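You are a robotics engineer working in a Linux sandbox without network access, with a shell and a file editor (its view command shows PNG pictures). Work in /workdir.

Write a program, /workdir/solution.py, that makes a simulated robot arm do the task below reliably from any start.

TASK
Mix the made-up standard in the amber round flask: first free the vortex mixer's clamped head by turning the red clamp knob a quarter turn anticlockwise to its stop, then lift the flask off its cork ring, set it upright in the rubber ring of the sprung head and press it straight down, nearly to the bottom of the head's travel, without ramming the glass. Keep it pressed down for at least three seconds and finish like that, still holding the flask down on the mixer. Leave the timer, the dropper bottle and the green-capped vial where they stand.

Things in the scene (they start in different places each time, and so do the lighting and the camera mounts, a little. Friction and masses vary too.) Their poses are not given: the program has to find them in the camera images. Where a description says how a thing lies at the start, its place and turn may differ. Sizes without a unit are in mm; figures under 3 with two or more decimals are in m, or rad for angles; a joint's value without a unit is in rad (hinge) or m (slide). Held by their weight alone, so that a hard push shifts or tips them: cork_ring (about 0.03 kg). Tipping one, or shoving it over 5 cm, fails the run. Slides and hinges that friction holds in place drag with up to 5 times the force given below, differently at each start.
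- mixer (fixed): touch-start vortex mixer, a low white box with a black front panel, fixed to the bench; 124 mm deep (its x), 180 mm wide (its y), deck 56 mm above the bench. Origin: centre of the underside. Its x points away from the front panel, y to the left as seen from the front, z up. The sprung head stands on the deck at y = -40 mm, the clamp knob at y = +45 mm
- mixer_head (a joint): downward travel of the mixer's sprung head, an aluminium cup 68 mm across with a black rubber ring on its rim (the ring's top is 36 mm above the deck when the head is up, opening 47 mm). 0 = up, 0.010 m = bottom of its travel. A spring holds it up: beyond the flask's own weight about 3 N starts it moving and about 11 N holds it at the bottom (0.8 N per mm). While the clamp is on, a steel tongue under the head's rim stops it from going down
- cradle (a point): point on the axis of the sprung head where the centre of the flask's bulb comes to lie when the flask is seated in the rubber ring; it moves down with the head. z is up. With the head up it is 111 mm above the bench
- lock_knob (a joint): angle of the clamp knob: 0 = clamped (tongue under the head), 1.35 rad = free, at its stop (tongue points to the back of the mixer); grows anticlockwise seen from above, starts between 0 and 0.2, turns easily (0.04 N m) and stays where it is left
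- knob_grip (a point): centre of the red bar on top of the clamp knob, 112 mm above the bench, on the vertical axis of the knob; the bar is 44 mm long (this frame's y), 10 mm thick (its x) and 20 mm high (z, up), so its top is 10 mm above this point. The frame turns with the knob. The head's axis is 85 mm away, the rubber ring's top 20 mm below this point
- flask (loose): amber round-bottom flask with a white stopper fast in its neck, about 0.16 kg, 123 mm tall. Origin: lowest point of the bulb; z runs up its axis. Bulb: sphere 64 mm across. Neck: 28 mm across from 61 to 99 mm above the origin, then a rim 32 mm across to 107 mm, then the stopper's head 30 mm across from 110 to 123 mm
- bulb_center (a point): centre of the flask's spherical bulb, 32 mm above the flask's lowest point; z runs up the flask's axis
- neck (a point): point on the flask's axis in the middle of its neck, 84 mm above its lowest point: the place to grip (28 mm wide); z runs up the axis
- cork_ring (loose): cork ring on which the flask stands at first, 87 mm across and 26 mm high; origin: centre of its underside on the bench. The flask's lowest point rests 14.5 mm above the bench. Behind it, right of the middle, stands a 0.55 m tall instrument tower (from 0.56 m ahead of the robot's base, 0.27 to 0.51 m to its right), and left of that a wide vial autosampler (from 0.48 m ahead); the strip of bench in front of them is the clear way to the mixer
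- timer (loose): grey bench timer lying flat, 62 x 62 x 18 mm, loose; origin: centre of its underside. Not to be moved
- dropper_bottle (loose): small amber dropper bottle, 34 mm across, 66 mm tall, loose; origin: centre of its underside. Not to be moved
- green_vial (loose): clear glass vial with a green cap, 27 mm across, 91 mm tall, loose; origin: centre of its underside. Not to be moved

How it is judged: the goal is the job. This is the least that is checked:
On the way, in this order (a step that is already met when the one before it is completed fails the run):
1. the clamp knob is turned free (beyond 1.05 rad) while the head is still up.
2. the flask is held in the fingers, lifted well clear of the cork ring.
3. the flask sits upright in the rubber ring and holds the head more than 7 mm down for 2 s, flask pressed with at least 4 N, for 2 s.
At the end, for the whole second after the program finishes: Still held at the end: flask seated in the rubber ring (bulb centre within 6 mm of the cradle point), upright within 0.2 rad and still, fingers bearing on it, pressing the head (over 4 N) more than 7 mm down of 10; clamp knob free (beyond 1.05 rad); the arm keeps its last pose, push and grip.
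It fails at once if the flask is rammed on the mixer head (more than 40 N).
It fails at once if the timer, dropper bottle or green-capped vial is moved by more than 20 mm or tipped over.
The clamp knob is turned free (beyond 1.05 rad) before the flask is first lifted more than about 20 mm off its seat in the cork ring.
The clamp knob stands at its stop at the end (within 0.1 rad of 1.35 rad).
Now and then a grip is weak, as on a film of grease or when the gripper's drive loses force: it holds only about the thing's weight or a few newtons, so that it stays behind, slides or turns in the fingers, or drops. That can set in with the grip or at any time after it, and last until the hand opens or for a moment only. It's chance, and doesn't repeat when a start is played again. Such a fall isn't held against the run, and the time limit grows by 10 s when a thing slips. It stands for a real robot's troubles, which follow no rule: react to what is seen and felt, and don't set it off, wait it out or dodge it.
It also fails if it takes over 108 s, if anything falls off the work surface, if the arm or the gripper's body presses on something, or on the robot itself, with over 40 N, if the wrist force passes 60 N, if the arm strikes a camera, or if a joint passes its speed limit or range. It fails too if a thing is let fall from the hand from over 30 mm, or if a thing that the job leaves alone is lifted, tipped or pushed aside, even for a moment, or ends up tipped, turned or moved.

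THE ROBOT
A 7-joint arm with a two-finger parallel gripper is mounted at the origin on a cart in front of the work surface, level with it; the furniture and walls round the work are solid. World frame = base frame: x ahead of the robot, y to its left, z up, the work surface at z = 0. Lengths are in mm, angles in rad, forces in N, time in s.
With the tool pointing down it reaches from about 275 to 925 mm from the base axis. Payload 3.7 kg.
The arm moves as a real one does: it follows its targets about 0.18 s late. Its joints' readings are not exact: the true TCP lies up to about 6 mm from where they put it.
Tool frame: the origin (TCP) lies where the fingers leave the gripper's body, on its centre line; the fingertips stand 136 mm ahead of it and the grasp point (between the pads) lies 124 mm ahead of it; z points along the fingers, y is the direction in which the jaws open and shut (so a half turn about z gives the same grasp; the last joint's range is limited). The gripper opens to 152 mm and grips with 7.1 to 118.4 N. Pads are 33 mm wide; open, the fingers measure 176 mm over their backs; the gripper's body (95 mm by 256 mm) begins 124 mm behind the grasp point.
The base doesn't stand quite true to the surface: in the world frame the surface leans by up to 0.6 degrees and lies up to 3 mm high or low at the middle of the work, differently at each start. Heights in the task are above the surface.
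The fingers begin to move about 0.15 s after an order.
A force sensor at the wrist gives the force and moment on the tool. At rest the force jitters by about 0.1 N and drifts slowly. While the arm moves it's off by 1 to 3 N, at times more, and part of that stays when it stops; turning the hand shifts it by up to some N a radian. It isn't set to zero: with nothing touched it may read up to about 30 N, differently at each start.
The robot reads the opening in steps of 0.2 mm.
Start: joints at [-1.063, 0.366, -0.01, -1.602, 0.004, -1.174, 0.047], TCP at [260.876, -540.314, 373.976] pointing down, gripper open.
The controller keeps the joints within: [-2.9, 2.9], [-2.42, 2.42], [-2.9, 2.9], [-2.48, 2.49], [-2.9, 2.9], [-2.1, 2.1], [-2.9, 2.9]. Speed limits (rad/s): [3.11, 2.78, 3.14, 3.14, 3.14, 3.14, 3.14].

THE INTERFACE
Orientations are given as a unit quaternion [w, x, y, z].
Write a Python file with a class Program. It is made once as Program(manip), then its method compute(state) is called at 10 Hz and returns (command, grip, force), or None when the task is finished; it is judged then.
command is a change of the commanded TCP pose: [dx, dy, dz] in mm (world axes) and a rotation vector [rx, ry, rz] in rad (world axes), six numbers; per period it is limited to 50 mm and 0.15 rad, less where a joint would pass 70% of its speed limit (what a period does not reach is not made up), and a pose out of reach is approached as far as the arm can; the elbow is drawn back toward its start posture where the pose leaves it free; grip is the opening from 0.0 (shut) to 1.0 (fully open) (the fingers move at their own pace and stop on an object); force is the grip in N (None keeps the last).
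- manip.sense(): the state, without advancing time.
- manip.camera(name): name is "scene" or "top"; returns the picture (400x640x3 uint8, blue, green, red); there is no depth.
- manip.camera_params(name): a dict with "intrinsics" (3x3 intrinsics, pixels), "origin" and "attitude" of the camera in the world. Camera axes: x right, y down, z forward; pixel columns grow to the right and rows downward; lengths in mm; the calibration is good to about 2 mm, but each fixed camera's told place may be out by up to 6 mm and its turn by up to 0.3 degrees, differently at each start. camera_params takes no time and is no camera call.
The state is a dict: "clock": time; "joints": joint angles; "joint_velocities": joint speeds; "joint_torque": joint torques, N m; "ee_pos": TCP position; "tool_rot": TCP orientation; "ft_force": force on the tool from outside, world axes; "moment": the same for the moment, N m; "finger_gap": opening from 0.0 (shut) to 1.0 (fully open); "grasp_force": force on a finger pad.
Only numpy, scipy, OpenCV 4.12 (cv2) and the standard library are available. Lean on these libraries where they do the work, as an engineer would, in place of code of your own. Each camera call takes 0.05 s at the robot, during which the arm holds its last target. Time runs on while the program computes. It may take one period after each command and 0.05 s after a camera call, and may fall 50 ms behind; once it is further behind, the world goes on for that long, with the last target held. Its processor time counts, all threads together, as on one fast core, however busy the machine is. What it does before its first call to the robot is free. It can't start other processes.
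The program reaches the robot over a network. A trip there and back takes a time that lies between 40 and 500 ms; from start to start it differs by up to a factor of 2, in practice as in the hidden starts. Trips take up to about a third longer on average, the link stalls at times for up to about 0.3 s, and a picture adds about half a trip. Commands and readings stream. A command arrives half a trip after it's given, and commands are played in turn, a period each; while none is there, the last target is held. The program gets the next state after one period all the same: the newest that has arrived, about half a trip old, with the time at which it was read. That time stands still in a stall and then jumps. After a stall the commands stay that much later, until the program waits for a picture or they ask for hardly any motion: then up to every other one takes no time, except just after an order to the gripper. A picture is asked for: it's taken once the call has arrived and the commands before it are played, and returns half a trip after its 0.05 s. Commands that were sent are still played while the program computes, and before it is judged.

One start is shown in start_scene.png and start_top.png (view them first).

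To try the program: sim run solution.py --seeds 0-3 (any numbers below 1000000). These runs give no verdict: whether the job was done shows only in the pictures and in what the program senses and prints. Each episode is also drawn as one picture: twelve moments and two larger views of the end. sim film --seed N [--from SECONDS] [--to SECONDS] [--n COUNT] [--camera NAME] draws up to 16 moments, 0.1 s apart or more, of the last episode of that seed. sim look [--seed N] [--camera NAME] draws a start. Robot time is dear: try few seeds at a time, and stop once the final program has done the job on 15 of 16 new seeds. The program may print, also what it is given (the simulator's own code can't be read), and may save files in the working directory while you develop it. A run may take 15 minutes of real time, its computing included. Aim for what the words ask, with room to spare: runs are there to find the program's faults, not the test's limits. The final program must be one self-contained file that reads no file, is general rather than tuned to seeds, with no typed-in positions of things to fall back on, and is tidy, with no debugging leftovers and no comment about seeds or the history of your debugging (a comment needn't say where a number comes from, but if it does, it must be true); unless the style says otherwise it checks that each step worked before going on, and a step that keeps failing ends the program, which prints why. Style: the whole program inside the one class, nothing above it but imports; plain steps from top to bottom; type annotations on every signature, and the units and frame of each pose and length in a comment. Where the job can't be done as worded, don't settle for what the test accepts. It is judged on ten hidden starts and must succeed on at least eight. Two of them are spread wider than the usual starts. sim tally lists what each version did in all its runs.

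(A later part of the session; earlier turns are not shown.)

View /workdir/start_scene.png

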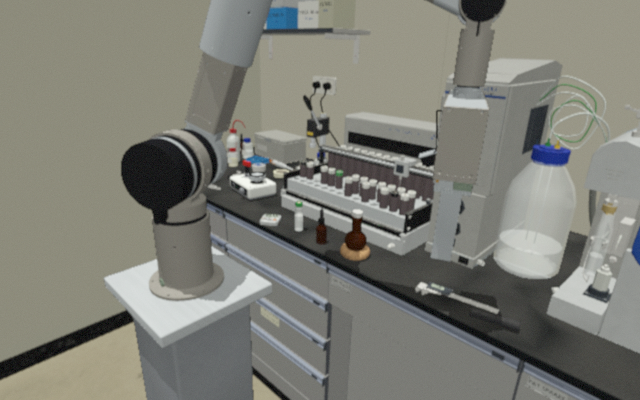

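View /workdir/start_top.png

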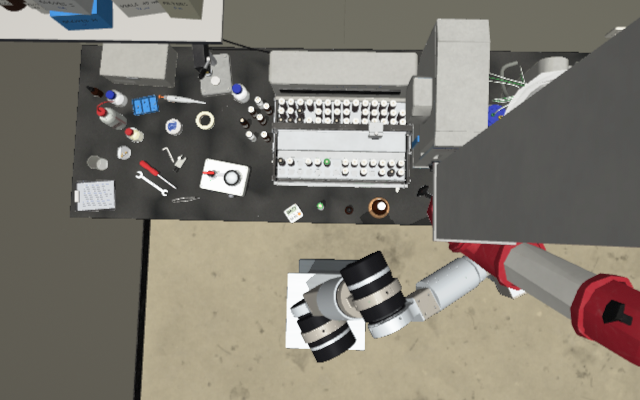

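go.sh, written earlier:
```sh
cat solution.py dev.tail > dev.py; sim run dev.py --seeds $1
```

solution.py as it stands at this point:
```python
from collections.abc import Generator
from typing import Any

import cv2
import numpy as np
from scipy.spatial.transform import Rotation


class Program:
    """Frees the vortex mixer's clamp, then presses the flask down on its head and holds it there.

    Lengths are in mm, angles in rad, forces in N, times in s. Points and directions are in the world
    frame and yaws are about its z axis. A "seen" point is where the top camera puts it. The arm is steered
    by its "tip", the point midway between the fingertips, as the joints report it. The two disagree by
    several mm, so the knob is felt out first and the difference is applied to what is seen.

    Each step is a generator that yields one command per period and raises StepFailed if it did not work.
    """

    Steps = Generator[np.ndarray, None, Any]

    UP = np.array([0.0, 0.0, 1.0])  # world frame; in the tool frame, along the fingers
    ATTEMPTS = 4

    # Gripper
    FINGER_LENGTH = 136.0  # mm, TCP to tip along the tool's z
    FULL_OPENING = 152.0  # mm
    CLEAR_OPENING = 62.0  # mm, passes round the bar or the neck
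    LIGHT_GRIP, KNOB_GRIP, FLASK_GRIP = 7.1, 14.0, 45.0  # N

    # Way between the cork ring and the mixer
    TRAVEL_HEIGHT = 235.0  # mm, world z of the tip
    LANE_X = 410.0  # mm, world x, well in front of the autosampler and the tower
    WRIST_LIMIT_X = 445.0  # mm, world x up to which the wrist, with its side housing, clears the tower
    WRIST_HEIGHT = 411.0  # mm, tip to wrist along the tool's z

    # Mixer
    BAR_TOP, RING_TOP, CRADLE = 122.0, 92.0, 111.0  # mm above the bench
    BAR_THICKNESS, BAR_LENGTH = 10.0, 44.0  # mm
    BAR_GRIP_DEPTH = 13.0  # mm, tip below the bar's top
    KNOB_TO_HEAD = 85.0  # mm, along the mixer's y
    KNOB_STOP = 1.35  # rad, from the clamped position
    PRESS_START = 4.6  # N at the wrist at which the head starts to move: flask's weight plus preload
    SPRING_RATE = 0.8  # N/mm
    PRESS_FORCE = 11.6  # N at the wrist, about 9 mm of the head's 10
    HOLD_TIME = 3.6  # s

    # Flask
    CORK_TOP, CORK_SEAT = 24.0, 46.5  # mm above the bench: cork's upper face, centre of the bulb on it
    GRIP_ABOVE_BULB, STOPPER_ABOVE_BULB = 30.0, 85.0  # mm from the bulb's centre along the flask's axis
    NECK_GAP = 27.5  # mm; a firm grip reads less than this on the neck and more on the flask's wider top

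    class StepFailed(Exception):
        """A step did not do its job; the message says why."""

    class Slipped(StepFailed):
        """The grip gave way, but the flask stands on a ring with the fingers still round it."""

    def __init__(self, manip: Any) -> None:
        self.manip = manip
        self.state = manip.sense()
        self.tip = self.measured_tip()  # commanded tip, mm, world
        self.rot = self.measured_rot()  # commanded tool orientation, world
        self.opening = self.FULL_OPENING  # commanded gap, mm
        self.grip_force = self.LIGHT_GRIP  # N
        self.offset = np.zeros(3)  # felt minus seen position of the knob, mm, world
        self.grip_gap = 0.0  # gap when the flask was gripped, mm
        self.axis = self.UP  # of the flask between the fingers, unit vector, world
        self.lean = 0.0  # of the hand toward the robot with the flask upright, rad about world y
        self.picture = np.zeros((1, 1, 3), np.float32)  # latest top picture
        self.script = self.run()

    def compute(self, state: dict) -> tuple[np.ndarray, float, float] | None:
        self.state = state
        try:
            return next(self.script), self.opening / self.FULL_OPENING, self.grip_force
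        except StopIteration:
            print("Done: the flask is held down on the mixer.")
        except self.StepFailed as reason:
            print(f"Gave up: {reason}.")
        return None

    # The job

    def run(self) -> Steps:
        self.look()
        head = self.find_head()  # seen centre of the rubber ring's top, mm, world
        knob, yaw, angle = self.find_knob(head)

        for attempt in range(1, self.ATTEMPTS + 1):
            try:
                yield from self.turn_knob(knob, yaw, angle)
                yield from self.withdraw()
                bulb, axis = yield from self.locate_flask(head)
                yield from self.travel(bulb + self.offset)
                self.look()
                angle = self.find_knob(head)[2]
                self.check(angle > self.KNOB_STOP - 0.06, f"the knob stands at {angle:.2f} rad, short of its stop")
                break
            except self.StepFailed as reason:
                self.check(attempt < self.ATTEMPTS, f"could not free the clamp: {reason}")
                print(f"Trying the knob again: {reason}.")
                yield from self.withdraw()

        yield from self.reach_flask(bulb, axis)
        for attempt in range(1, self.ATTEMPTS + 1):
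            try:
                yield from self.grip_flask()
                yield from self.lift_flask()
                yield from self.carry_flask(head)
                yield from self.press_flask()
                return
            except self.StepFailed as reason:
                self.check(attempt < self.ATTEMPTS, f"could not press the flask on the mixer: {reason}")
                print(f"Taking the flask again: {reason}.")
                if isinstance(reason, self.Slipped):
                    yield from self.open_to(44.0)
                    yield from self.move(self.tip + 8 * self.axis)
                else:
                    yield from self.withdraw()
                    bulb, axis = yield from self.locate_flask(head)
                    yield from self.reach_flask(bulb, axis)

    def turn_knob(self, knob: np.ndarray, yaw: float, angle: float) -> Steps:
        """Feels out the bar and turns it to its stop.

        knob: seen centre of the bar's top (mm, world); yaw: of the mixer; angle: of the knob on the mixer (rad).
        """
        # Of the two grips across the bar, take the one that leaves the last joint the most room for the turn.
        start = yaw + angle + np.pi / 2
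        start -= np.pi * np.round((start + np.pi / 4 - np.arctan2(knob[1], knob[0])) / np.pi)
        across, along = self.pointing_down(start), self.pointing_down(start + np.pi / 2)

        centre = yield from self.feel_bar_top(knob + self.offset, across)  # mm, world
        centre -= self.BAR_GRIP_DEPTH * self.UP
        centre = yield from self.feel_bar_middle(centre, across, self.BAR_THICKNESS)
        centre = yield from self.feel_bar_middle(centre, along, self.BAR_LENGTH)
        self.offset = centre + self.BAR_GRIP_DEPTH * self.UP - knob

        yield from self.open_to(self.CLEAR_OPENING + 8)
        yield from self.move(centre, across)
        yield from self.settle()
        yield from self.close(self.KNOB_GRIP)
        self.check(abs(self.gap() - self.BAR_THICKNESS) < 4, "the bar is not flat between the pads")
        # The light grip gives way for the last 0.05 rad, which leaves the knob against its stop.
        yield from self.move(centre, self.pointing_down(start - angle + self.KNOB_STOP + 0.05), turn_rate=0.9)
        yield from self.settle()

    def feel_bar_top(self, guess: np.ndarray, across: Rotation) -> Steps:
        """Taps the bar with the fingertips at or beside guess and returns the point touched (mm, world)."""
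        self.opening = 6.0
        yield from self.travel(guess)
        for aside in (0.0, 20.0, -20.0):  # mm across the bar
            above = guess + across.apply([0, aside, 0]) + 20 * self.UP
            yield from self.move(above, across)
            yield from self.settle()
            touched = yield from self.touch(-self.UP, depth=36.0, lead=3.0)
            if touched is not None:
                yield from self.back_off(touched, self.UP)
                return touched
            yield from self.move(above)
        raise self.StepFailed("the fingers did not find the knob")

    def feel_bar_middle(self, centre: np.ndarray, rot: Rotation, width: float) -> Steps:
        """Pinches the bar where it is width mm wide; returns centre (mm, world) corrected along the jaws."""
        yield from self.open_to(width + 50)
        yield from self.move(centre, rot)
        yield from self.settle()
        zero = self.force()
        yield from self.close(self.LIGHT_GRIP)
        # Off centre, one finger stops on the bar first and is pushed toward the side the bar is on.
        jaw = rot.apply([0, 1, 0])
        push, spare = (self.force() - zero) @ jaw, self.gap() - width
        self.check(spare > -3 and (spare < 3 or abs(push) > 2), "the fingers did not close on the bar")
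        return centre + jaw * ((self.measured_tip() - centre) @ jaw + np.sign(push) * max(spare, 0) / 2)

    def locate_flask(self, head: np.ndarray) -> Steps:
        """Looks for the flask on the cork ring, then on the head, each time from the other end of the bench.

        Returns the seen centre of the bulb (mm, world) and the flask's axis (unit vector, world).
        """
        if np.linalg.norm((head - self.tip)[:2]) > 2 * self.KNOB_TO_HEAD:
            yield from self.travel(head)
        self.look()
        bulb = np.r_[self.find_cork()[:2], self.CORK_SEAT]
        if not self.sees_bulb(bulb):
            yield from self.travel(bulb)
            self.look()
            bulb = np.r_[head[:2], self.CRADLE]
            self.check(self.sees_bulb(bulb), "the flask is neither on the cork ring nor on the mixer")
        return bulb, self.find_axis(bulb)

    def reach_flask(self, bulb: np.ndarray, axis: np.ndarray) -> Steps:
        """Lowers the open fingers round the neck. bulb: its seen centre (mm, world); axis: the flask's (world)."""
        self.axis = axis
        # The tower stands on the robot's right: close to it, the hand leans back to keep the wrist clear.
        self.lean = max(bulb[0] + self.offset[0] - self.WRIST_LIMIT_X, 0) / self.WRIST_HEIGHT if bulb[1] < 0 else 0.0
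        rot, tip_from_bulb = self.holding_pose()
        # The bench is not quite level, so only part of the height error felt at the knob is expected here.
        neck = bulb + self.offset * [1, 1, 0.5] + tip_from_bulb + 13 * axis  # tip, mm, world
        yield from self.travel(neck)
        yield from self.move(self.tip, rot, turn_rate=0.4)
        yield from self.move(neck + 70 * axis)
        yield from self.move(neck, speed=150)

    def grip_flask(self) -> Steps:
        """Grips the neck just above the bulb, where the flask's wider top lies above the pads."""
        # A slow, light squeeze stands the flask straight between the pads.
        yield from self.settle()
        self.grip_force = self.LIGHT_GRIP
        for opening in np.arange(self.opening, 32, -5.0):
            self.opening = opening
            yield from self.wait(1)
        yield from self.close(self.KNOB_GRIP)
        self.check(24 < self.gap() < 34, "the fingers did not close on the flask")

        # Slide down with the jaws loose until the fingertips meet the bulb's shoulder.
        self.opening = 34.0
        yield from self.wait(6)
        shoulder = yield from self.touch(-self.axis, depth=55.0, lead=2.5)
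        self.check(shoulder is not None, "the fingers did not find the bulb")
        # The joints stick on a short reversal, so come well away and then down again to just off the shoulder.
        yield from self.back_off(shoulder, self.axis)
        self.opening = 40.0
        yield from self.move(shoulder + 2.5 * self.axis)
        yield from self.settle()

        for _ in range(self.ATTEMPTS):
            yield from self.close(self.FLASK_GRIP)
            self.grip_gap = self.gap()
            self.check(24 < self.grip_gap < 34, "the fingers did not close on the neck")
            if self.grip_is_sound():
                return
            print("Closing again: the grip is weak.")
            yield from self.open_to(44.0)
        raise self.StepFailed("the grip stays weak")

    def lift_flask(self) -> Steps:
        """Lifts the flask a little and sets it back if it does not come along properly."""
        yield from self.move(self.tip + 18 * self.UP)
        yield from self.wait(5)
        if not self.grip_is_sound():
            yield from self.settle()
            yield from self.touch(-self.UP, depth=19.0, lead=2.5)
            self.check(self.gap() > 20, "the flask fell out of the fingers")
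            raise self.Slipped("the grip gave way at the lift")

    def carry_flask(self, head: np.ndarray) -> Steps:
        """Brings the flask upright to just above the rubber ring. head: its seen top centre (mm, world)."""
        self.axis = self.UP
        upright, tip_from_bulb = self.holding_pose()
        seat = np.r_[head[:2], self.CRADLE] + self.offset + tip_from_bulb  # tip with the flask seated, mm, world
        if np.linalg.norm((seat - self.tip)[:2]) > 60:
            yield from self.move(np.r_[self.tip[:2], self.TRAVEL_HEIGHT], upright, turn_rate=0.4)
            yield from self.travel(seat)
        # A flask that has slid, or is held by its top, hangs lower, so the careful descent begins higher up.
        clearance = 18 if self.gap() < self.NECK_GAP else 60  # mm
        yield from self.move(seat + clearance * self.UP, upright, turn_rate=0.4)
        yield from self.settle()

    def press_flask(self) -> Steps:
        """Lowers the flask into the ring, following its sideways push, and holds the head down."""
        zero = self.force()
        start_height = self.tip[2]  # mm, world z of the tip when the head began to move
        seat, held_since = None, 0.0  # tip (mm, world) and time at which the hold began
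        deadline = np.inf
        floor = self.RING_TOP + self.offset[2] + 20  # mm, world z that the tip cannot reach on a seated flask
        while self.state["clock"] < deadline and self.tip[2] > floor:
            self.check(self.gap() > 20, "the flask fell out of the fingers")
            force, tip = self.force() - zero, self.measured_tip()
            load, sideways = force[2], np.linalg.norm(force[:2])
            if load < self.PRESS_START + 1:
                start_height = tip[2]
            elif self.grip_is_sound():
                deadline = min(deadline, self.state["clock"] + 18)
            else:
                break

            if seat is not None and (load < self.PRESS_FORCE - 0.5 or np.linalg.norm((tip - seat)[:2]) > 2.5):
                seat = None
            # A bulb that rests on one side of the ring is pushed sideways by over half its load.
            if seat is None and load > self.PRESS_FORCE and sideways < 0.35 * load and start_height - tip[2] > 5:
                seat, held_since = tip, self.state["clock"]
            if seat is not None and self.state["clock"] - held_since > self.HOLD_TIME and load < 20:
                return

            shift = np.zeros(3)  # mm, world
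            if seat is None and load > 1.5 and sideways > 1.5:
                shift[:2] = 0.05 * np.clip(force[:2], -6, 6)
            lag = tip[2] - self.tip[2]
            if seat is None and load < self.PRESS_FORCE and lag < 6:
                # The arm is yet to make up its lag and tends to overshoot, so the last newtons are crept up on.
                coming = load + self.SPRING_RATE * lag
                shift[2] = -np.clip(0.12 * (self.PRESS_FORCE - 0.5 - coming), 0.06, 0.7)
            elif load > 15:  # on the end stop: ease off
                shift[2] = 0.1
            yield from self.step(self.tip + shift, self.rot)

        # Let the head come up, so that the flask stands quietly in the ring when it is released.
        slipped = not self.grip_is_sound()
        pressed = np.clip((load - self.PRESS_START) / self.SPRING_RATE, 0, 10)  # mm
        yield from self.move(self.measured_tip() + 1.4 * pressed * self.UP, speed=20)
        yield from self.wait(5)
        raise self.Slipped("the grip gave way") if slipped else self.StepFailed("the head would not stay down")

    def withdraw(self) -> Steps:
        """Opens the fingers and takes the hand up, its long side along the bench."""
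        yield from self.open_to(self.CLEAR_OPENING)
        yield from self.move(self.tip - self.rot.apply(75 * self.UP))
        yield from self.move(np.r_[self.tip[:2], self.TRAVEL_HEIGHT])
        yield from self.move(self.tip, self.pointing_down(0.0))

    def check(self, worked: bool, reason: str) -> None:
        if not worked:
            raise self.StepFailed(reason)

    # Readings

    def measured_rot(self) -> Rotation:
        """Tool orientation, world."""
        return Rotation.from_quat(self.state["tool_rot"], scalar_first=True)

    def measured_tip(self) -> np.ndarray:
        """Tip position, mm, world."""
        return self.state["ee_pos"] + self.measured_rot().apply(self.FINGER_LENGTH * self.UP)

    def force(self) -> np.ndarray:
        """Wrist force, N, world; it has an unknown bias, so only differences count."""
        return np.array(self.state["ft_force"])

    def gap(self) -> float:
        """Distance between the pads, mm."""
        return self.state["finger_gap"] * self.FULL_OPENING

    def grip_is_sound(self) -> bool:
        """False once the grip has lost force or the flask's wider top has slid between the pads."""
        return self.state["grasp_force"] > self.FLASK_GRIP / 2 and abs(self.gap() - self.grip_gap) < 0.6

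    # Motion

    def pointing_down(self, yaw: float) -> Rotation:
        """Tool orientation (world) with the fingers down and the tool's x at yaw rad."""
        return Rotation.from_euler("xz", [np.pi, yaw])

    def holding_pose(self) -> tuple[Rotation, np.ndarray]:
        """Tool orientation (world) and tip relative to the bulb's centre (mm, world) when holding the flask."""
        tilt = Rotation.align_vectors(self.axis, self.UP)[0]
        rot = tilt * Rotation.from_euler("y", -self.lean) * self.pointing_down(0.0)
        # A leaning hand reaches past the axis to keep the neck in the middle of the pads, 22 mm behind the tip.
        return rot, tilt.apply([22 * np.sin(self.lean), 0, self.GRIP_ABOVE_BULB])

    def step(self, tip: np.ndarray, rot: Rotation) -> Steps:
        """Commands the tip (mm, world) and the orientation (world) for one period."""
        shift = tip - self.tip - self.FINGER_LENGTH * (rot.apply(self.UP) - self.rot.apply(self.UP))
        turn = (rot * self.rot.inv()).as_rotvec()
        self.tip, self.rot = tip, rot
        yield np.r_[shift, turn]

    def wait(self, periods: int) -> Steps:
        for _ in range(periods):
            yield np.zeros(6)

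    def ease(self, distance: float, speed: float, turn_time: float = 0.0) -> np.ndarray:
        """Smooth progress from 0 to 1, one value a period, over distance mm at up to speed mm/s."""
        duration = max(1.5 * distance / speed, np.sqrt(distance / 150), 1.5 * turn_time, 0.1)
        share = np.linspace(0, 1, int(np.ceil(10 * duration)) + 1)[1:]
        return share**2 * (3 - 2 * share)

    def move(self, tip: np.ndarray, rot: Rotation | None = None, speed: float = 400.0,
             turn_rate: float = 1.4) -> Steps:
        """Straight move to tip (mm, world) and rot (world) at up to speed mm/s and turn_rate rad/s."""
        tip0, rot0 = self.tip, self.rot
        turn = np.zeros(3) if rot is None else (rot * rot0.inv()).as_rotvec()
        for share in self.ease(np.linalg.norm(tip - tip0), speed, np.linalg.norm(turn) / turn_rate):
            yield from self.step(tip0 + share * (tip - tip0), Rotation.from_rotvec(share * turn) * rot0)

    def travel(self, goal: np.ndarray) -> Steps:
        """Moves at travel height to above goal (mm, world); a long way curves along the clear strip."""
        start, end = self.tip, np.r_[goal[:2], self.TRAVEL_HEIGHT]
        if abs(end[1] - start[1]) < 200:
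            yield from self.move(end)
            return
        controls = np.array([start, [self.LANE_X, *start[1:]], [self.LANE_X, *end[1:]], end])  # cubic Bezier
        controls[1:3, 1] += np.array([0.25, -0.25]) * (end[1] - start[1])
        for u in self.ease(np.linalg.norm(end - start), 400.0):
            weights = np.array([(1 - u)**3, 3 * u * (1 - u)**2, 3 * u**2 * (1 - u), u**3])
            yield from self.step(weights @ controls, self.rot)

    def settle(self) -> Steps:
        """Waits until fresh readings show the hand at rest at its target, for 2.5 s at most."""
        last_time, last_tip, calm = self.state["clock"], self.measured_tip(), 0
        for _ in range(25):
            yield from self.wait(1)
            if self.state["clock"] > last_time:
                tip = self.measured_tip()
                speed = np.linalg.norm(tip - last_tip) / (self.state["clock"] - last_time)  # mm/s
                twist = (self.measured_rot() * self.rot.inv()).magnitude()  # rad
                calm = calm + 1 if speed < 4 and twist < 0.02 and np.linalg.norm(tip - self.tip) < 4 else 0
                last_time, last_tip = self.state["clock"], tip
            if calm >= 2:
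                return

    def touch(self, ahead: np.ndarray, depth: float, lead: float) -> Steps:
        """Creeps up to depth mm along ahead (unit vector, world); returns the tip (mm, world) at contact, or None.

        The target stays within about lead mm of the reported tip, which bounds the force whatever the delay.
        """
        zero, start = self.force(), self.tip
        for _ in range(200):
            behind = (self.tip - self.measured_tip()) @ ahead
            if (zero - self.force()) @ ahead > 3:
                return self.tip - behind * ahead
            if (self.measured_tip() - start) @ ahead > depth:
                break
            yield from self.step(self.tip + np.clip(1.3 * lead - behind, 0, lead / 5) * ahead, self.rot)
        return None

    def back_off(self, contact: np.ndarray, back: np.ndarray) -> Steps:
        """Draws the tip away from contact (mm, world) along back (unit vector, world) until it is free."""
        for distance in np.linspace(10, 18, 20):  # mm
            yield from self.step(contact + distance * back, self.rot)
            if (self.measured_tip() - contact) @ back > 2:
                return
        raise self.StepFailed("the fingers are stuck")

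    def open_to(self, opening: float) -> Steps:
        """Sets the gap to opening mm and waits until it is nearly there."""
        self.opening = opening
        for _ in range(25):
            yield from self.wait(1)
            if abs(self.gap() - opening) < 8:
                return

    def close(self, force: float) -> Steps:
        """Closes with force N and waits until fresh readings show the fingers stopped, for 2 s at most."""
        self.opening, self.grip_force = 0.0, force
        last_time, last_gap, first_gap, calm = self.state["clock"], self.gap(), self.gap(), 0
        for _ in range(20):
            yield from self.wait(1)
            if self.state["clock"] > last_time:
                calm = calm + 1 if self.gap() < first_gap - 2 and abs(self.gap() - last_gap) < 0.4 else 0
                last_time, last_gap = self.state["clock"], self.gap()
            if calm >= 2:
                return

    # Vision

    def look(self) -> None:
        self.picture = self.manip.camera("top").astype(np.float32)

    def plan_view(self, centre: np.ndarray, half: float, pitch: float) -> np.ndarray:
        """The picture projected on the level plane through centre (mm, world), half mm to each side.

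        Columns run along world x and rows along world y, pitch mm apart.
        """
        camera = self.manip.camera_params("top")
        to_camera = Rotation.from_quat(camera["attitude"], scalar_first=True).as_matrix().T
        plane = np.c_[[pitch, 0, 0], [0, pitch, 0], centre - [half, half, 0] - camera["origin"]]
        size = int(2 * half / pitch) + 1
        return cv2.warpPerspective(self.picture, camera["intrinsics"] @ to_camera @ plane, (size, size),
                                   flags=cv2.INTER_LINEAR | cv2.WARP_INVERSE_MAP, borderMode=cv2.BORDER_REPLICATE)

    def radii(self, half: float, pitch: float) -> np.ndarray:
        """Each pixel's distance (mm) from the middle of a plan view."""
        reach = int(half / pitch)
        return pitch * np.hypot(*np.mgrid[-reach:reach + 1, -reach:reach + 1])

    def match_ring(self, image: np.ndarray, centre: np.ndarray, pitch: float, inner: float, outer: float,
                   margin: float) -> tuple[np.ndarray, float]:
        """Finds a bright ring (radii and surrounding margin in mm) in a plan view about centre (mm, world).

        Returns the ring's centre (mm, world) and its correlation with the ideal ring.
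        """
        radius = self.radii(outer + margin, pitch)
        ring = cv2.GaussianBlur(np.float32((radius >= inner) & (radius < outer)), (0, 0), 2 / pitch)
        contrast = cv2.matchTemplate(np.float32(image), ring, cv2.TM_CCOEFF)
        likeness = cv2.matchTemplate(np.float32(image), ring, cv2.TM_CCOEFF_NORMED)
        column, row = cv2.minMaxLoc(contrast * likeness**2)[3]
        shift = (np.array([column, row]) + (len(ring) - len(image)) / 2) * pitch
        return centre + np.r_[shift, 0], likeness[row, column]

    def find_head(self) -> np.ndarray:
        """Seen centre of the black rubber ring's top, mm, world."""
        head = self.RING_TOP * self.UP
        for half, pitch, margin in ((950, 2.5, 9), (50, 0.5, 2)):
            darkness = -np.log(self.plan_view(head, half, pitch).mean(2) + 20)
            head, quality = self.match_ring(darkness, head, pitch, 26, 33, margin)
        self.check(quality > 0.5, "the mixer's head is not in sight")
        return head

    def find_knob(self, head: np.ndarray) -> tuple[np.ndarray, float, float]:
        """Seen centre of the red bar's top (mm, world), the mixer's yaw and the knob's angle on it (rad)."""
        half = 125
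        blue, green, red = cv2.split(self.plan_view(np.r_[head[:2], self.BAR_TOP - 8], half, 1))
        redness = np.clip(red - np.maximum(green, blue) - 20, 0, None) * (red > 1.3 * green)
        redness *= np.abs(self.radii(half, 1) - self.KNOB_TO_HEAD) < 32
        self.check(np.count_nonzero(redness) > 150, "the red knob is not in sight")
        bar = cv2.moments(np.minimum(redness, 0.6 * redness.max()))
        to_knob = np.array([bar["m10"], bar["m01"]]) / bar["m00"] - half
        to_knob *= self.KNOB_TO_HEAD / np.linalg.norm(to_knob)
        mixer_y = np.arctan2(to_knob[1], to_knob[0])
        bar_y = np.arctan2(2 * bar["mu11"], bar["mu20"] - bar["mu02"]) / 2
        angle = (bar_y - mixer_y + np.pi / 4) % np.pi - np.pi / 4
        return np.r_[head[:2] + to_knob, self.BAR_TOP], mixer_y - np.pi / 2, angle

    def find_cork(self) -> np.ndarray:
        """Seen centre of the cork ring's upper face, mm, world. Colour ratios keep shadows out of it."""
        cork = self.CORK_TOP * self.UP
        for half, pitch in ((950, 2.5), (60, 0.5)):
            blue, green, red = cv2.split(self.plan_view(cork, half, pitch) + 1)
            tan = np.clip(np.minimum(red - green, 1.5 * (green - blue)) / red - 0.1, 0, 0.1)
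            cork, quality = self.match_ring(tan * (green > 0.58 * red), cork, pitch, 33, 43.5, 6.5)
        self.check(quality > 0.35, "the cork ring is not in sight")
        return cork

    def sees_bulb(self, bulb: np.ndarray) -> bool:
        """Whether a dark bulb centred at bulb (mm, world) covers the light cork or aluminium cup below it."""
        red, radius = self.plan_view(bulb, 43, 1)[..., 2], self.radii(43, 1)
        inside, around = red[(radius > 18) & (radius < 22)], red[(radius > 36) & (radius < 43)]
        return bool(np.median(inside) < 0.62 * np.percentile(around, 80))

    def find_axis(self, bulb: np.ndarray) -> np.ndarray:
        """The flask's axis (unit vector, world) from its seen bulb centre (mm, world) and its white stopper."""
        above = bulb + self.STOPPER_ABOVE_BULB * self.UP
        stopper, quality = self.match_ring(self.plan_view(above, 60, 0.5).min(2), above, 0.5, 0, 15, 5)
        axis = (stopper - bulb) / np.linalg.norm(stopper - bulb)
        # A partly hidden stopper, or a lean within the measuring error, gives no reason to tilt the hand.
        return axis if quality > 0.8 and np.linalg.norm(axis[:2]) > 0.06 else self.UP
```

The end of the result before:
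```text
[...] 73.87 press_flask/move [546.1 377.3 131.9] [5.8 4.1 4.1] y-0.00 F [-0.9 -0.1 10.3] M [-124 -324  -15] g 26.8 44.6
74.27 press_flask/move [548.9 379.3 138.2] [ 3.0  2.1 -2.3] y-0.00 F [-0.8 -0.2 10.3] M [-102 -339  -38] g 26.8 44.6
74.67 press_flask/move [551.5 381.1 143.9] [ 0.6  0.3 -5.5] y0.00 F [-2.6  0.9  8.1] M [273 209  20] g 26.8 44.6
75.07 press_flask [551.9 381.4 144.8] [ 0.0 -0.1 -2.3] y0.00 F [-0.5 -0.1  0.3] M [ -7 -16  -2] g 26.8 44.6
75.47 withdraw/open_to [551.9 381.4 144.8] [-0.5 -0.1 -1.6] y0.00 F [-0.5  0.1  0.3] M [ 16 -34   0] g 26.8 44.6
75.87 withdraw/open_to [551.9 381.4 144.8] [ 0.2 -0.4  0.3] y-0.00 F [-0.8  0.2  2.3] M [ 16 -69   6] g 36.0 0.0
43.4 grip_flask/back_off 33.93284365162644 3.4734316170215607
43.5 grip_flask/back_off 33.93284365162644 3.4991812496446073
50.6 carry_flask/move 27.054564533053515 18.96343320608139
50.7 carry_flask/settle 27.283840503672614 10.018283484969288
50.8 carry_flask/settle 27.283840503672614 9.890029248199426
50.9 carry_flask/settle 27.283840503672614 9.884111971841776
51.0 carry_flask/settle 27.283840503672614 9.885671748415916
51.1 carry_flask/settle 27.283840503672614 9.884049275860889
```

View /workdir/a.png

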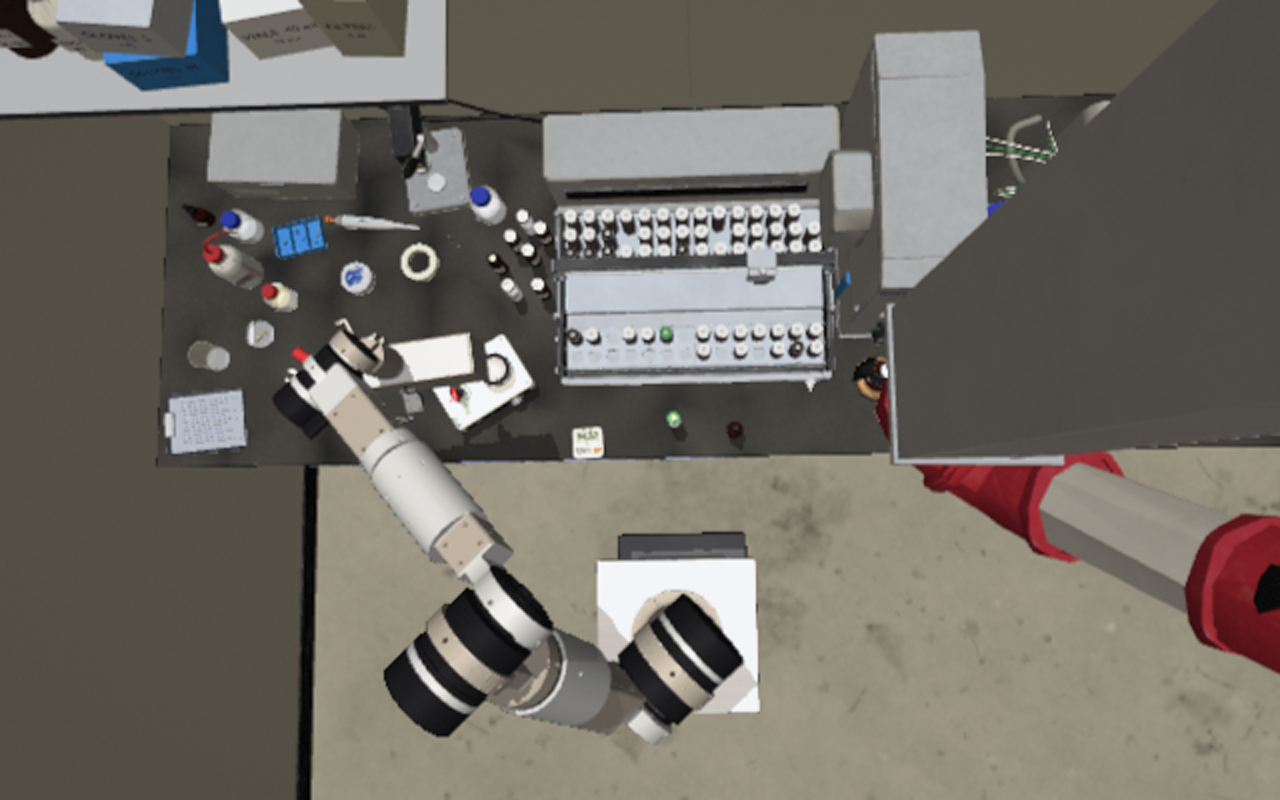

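```bash
cd /workdir; cat > t3.py <<'E'
import pickle,glob,numpy as np,cv2
from solution import Program
np.set_printoptions(precision=1,suppress=True,linewidth=200)
class M:
    def sense(s): return D[0]['st']
    def camera(s,n): return im
    def camera_params(s,n): return cp
D=[pickle.load(open(f,'rb')) for f in sorted(glob.glob('d/g_*'))]
def tan(v):
    b,g,r=cv2.split(v+1); return np.clip(np.minimum(r-g,1.5*(g-b))/r-.1,0,.1)*(g>.58*r)
p=Program(M());L=[]
def scene(z=8):
    c=np.array([0,0,z]);t=tan(p.plan_view(c,950,2.5)); r=p.radii(70,2.5)
    k=np.float32(r<48);s=cv2.matchTemplate(np.float32(t),k,cv2.TM_CCOEFF);_,m,_,loc=cv2.minMaxLoc(s)
    c=c+np.r_[(np.array(loc)+28)*2.5-950,0]
    v=p.plan_view(c,80,1);t=tan(v);Mo=cv2.moments(np.float32(t>.05));L.append(np.hstack([np.uint8(v),cv2.cvtColor(np.uint8(t*2500),8)]))
    s[max(loc[1]-30,0):loc[1]+30,max(loc[0]-30,0):loc[0]+30]=0
    return c,c+[Mo['m10']/Mo['m00']-80,Mo['m01']/Mo['m00']-80,0],m,s.max()
for d in D:
    im,cp=d['top'][0],d['top_p'];p.look();c=p.find_cork()
    out=[]
    for cut in(-10,10,20,28):
        t=tan(p.plan_view(c,90,.5));t[:int(2*(90+cut))]=0
        e,q=p.match_ring(t,c,.5,33,43.5,6.5);out+=[(e-c)[:2],'%.2f'%q]
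    im,cp=d['scene'][0],d['scene_p'];p.look();a,b,m,m2=scene();print(c,(a-c)[:2],(b-c)[:2],'%.0f %.0f'%(m,m2),*out)
log,pics=pickle.load(open('d/r_293518.pkl','rb'))
_,im,cp,_=pics[-2];p.look();a,b,m,m2=scene();print(a,b,m,m2)
_,im,cp,_=pics[-1];p.look();c=np.r_[b[:2],24];v=p.plan_view(c,80,1);t=tan(v);e,q=p.match_ring(t,c,1,33,43.5,6.5);print(e,q)
v=np.uint8(v);cv2.circle(v,tuple(int(x) for x in (e-c)[:2]+80),43,(0,255,0));L.append(np.hstack([v,cv2.cvtColor(np.uint8(t*2500),8)]))
cv2.imwrite('m.png',cv2.resize(np.vstack([np.hstack(L[i:i+2]) for i in range(0,10,2)]),None,fx=1.7,fy=1.7))
E
python3 t3.py
```

View /workdir/m.png

```text
[ 425.5 -326.    24. ] [-8.   3.5] [-4.2  5.9] 53 14 [0. 1.] 0.50 [0. 1.] 0.42 [0.  1.5] 0.38 [0. 2.] 0.37
[ 423.5 -245.5   24. ] [6.5 3. ] [23.3 17. ] 51 24 [0.  0.5] 0.51 [-0.5  0.5] 0.43 [-0.5  1. ] 0.38 [-0.5  1.5] 0.37
[ 437.5 -342.    24. ] [-15.  -3.] [-14.4  -0.6] 53 7 [-0.5  2. ] 0.50 [-0.5  2. ] 0.41 [-0.5  2. ] 0.37 [-1.  3.] 0.37
[ 409.5 -335.    24. ] [  5.5 -12.5] [  5.9 -10.5] 53 13 [-0.5  2. ] 0.49 [-1.  2.] 0.41 [-1.   2.5] 0.37 [-1.  3.] 0.37
[ 420.5 -214.    24. ] [12.   6.5] [25.6 20.9] 54 26 [-0.5  0. ] 0.54 [-0.5  0. ] 0.44 [-0.5  0.5] 0.39 [-0.5  1. ] 0.37
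[ 417.  -303.5   24. ] [10.5 16. ] [28.1 27.2] 50 28 [-0.5 -0.5] 0.48 [-0.5 -0.5] 0.40 [-0.5  0. ] 0.40 [-0.5  0.5] 0.40
[ 488. -382.   24.] [-3.  -5.5] [-1.5 -4.5] 49 8 [0.5 1. ] 0.48 [0. 1.] 0.39 [0.5 1. ] 0.35 [0.5 1.5] 0.37
[ 420.5 -275.5   24. ] [-8. -2.] [4.3 6.7] 51 20 [-0.5  0. ] 0.53 [-1.  0.] 0.44 [-1.   0.5] 0.39 [-1.5  1. ] 0.37
[ 505. -420.    8.] [ 506.5 -418.1    8. ] 49.82892608642578 8.815287
[ 508.5 -421.1   24. ] 0.31143123
```

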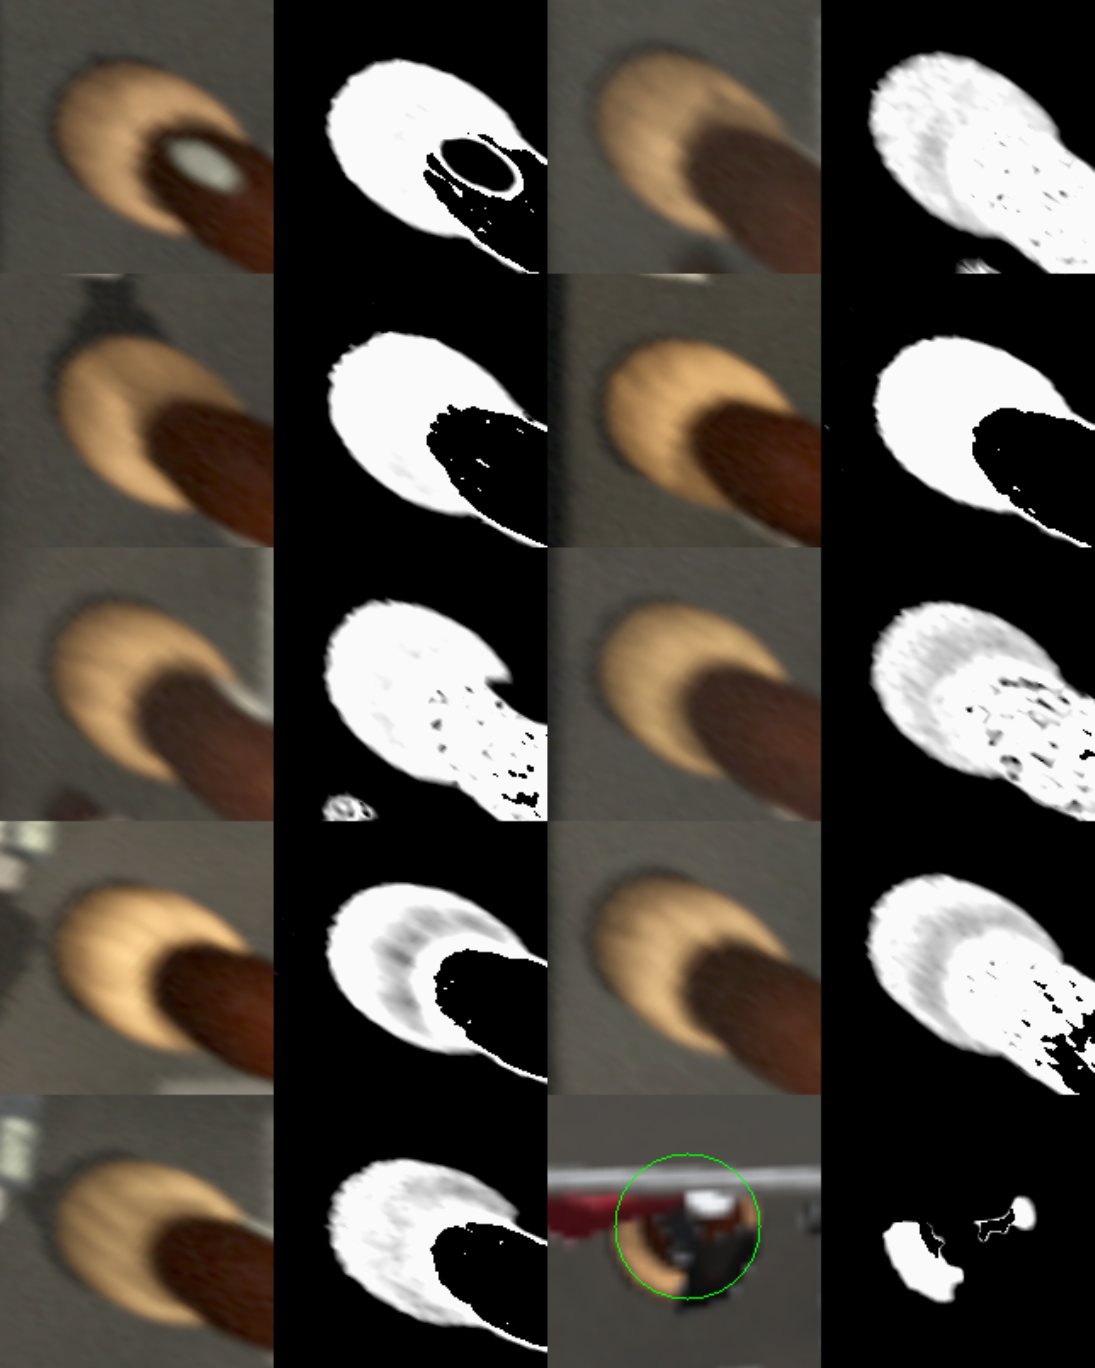

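```bash
cd /workdir; cat > edit.py <<'E'
s=open('solution.py').read()
def rep(a,b):
    global s
    assert s.count(a)==1,a
    s=s.replace(a,b)
def between(a,b,new):
    global s
    i=s.index(a); j=s.index(b,i); s=s[:i]+new+s[j:]
rep("        self.picture = np.zeros((1, 1, 3), np.float32)  # latest top picture\n","        self.pictures: dict[str, np.ndarray] = {}  # the latest from each camera\n")
between('''        for attempt in range(1, self.ATTEMPTS + 1):
            try:
                yield from self.turn_knob''','''        for attempt in range(1, self.ATTEMPTS + 1):
            try:
                yield from self.grip_flask''','''        for attempt in range(1, self.ATTEMPTS + 1):
            try:
                yield from self.turn_knob(knob, yaw, angle)
            except self.StepFailed as reason:
                print(f"The knob was not turned: {reason}.")
            # With the hand at one end of the bench, the top camera has a clear view of the other.
            yield from self.withdraw()
            cork = self.find_cork()  # seen centre of the bulb when it rests on the cork ring, mm, world
            axis = self.find_axis(cork)
            yield from self.travel(cork + self.offset)
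            self.look()
            angle = self.find_knob(head)[2]
            if angle > self.KNOB_STOP - 0.06:
                break
            self.check(attempt < self.ATTEMPTS, "the knob does not reach its stop")
            print(f"Trying the knob again: it stands at {angle:.2f} rad.")

        yield from self.reach_flask(cork, axis)
''')
rep('''                    bulb, axis = yield from self.locate_flask(head)
                    yield from self.reach_flask(bulb, axis)
''','''                    bulb = yield from self.locate_flask(cork, head)
                    yield from self.reach_flask(bulb, self.find_axis(bulb))
''')
between("    def locate_flask","    def reach_flask",'''    def locate_flask(self, cork: np.ndarray, head: np.ndarray) -> Steps:
        """Looks for the flask on both rings, the nearer first; returns its seen bulb centre (mm, world).

        cork and head: where the rings were seen before, mm, world.
        """
        at_mixer = np.linalg.norm(head - self.tip) < np.linalg.norm(cork - self.tip)
        for on_mixer in (at_mixer, not at_mixer):
            yield from self.travel(cork if on_mixer else head)
            self.look()
            bulb = np.r_[head[:2], self.CRADLE] if on_mixer else self.find_cork()
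            if self.sees_bulb(bulb):
                return bulb
        raise self.StepFailed("the flask has fallen and stands on neither ring")

''')
between("            shift = np.zeros(3)  # mm, world","            yield from self.step(self.tip + shift",'''            shift, lag = np.zeros(3), tip - self.tip  # mm, world
            if seat is None and load > 1.5:
                # Give way to the ring's push; once that is gone, drop what the arm has not followed.
                shift[:2] = 0.05 * np.clip(force[:2], -6, 6) * (sideways > 1.5) + 0.03 * lag[:2]
            if seat is None and load < self.PRESS_FORCE and lag[2] < 12:
                # The arm is yet to make up its lag and tends to overshoot, so the last newtons are crept up on.
                coming = load + self.SPRING_RATE * min(lag[2], 3.5)
                shift[2] = -np.clip(0.12 * (self.PRESS_FORCE - coming), 0.1, 0.7)
            elif load > 15:  # on the end stop: ease off
                shift[2] = 0.1
''')
rep('''    def look(self) -> None:
        self.picture = self.manip.camera("top").astype(np.float32)
''','''    def look(self, name: str = "top") -> None:
        self.pictures[name] = self.manip.camera(name).astype(np.float32)
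''')
rep('''half: float, pitch: float) -> np.ndarray:
        """The picture projected''','''half: float, pitch: float, name: str = "top") -> np.ndarray:
        """A camera's picture projected''')
rep('camera_params("top")','camera_params(name)')
rep("cv2.warpPerspective(self.picture,","cv2.warpPerspective(self.pictures[name],")
between("    def find_cork","    def sees_bulb",'''    def corkness(self, view: np.ndarray) -> np.ndarray:
        """How much each pixel has the cork's tan colour; ratios of colours keep shadows out of it."""
        blue, green, red = cv2.split(view + 1)
        return np.clip(np.minimum(red - green, 1.5 * (green - blue)) / red - 0.1, 0, 0.1) * (green > 0.58 * red)

    def find_cork(self) -> np.ndarray:
        """Takes a picture and returns the seen centre of a bulb resting on the cork ring, mm, world."""
        self.look()
        cork = self.CORK_TOP * self.UP
        cork, quality = self.match_ring(self.corkness(self.plan_view(cork, 950, 2.5)), cork, 2.5, 33, 43.5, 6.5)
        if quality < 0.45:
            # Mostly hidden from above: the scene camera tells roughly where to look for the arc that shows.
            self.look("scene")
            cork = self.CORK_TOP / 2 * self.UP
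            view = self.plan_view(cork, 950, 2.5, "scene")
            cork = self.match_ring(self.corkness(view) * view[..., 2], cork, 2.5, 0, 48, 22)[0]
            cork[2] = self.CORK_TOP
        cork, quality = self.match_ring(self.corkness(self.plan_view(cork, 90, 0.5)), cork, 0.5, 33, 43.5, 6.5)
        self.check(quality > 0.12, "the cork ring is not in sight")
        return np.r_[cork[:2], self.CORK_SEAT]

''')
open('solution.py','w').write(s)
E
python3 edit.py; cat > t3.py <<'E'
import pickle,glob,numpy as np,cv2
from solution import Program
np.set_printoptions(precision=1,suppress=True,linewidth=200)
class M:
    def sense(s): return D[0]['st']
    def camera(s,n): return d[n][0]
    def camera_params(s,n): return d[n+'_p']
D=[pickle.load(open(f,'rb')) for f in sorted(glob.glob('d/g_*'))]
class P(Program):
    def match_ring(s,*a):
        r=super().match_ring(*a); s.q.append((r[0][:2],round(float(r[1]),2))); return (r[0],0) if len(s.q)==1 else r
_,pics=pickle.load(open('d/r_293518.pkl','rb'))
for d in D+[dict(top=[pics[-1][1]],top_p=pics[-1][2],scene=[pics[-2][1]],scene_p=pics[-2][2])]:
    p=P(M());p.q=[];p.find_cork();print(*p.q)
E
python3 t3.py; sh go.sh 103,107,113-118 | grep -v drawn; python3 summ.py 8
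```

```text
(array([ 425., -325.]), 0.75) (array([ 415., -325.]), 0.75) (array([ 425.5, -326. ]), 0.77)
(array([ 422.5, -245. ]), 0.78) (array([ 422.5, -247.5]), 0.8) (array([ 423.5, -245.5]), 0.79)
(array([ 437.5, -342.5]), 0.73) (array([ 417.5, -347.5]), 0.75) (array([ 437.5, -342. ]), 0.73)
(array([ 410., -335.]), 0.75) (array([ 412.5, -350. ]), 0.76) (array([ 409.5, -335. ]), 0.75)
(array([ 420., -215.]), 0.8) (array([ 427.5, -212.5]), 0.79) (array([ 420.5, -214. ]), 0.82)
(array([ 417.5, -302.5]), 0.75) (array([ 422.5, -292.5]), 0.8) (array([ 417. , -303.5]), 0.76)
(array([ 487.5, -382.5]), 0.63) (array([ 482.5, -390. ]), 0.77) (array([ 488., -382.]), 0.63)
(array([ 420., -275.]), 0.81) (array([ 405. , -282.5]), 0.79) (array([ 420.5, -275.5]), 0.81)
(array([ 507.5, -422.5]), 0.31) (array([ 502.5, -420. ]), 0.76) (array([ 508. , -421.5]), 0.31)
seed 103: ran (71.78 s, 0.05 s of it while the program computed)
  peaks (forces smoothed over 0.04 s; joint_speed as a share of its limit): {'wrist_N': 19.51, 'joint_speed': 0.4}
  printed:
    Done: the flask is held down on the mixer.
    log 288202
seed 107: ran (62.87 s, 0.1 s of it while the program computed)
  peaks (forces smoothed over 0.04 s; joint_speed as a share of its limit): {'wrist_N': 16.69, 'joint_speed': 0.39}
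  printed:
    Done: the flask is held down on the mixer.
    log 293518
seed 113: ran (62.28 s, 0.05 s of it while the program computed)
  peaks (forces smoothed over 0.04 s; joint_speed as a share of its limit): {'wrist_N': 21.25, 'joint_speed': 0.39}
  printed:
    Done: the flask is held down on the mixer.
    log 325207
seed 114: ran (60.19 s, 0.1 s of it while the program computed)
  peaks (forces smoothed over 0.04 s; joint_speed as a share of its limit): {'wrist_N': 18.68, 'joint_speed': 0.39}
  printed:
    Done: the flask is held down on the mixer.
    log 287108
seed 115: ran (60.78 s, 0.05 s of it while the program computed)
  peaks (forces smoothed over 0.04 s; joint_speed as a share of its limit): {'wrist_N': 15.79, 'joint_speed': 0.39}
  printed:
    Done: the flask is held down on the mixer.
    log 301338
seed 116: ran (66.68 s, 0.11 s of it while the program computed)
  peaks (forces smoothed over 0.04 s; joint_speed as a share of its limit): {'wrist_N': 11.28, 'joint_speed': 0.39}
  printed:
    Done: the flask is held down on the mixer.
    log 307065
seed 117: ran (60.69 s, 0.14 s of it while the program computed)
  peaks (forces smoothed over 0.04 s; joint_speed as a share of its limit): {'wrist_N': 14.89, 'joint_speed': 0.4}
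  printed:
    Done: the flask is held down on the mixer.
    log 319048
seed 118: ran (62.43 s, 0.05 s of it while the program computed)
  peaks (forces smoothed over 0.04 s; joint_speed as a share of its limit): {'wrist_N': 19.47, 'joint_speed': 0.39}
  printed:
    Done: the flask is held down on the mixer.
    log 301675
8 run
325207 t60 h-sh 2.9 Fclose 1 gap 26.8-26.8 gf 45-45 Fend [-0.3  1.2 12.1] hold 11.7-12.1 depth 10.7 shift [ -1.6  -0.3 -27.5] q7 2.5
293518 t61 h-sh 2.9 Fclose 1 gap 26.8-26.8 gf 45-45 Fend [-1.2  0.9 11.9] hold 11.6-12.1 depth 10.6 shift [ -0.    2.2 -26.5] q7 2.0
287108 t58 h-sh 2.9 Fclose 1 gap 26.8-26.8 gf 45-48 Fend [ 3.2  5.1 12.6] hold 11.9-12.7 depth 10.4 shift [ -1.1   0.6 -29.4] q7 2.4
288202 t70 h-sh 2.9 Fclose 2 gap 26.8-26.8 gf 45-45 Fend [-3.3 -2.3 11.7] hold 11.6-11.9 depth 9.8 shift [ -1.   -1.  -27.3] q7 2.2
301338 t59 h-sh 2.9 Fclose 1 gap 26.8-26.8 gf 45-45 Fend [ 0.5  2.1 12.3] hold 11.7-12.4 depth 9.6 shift [ -0.7   0.7 -26.9] q7 2.2
319048 t59 h-sh 2.9 Fclose 0 gap 26.8-26.8 gf 45-45 Fend [-1.   0.1 11.9] hold 11.5-12.1 depth 11.0 shift [ -2.    0.1 -28.3] q7 2.2
307065 t65 h-sh 2.9 Fclose 1 gap 26.8-26.8 gf 45-45 Fend [-2.  -0.8 11.8] hold 11.4-11.9 depth 13.7 shift [ -3.4   1.2 -26.7] q7 2.1
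301675 t61 h-sh 2.9 Fclose 1 gap 26.8-26.8 gf 45-45 Fend [-0.5  0.7 12. ] hold 11.9-12.2 depth 13.2 shift [ -2.5   0.9 -27.4] q7 2.1
```

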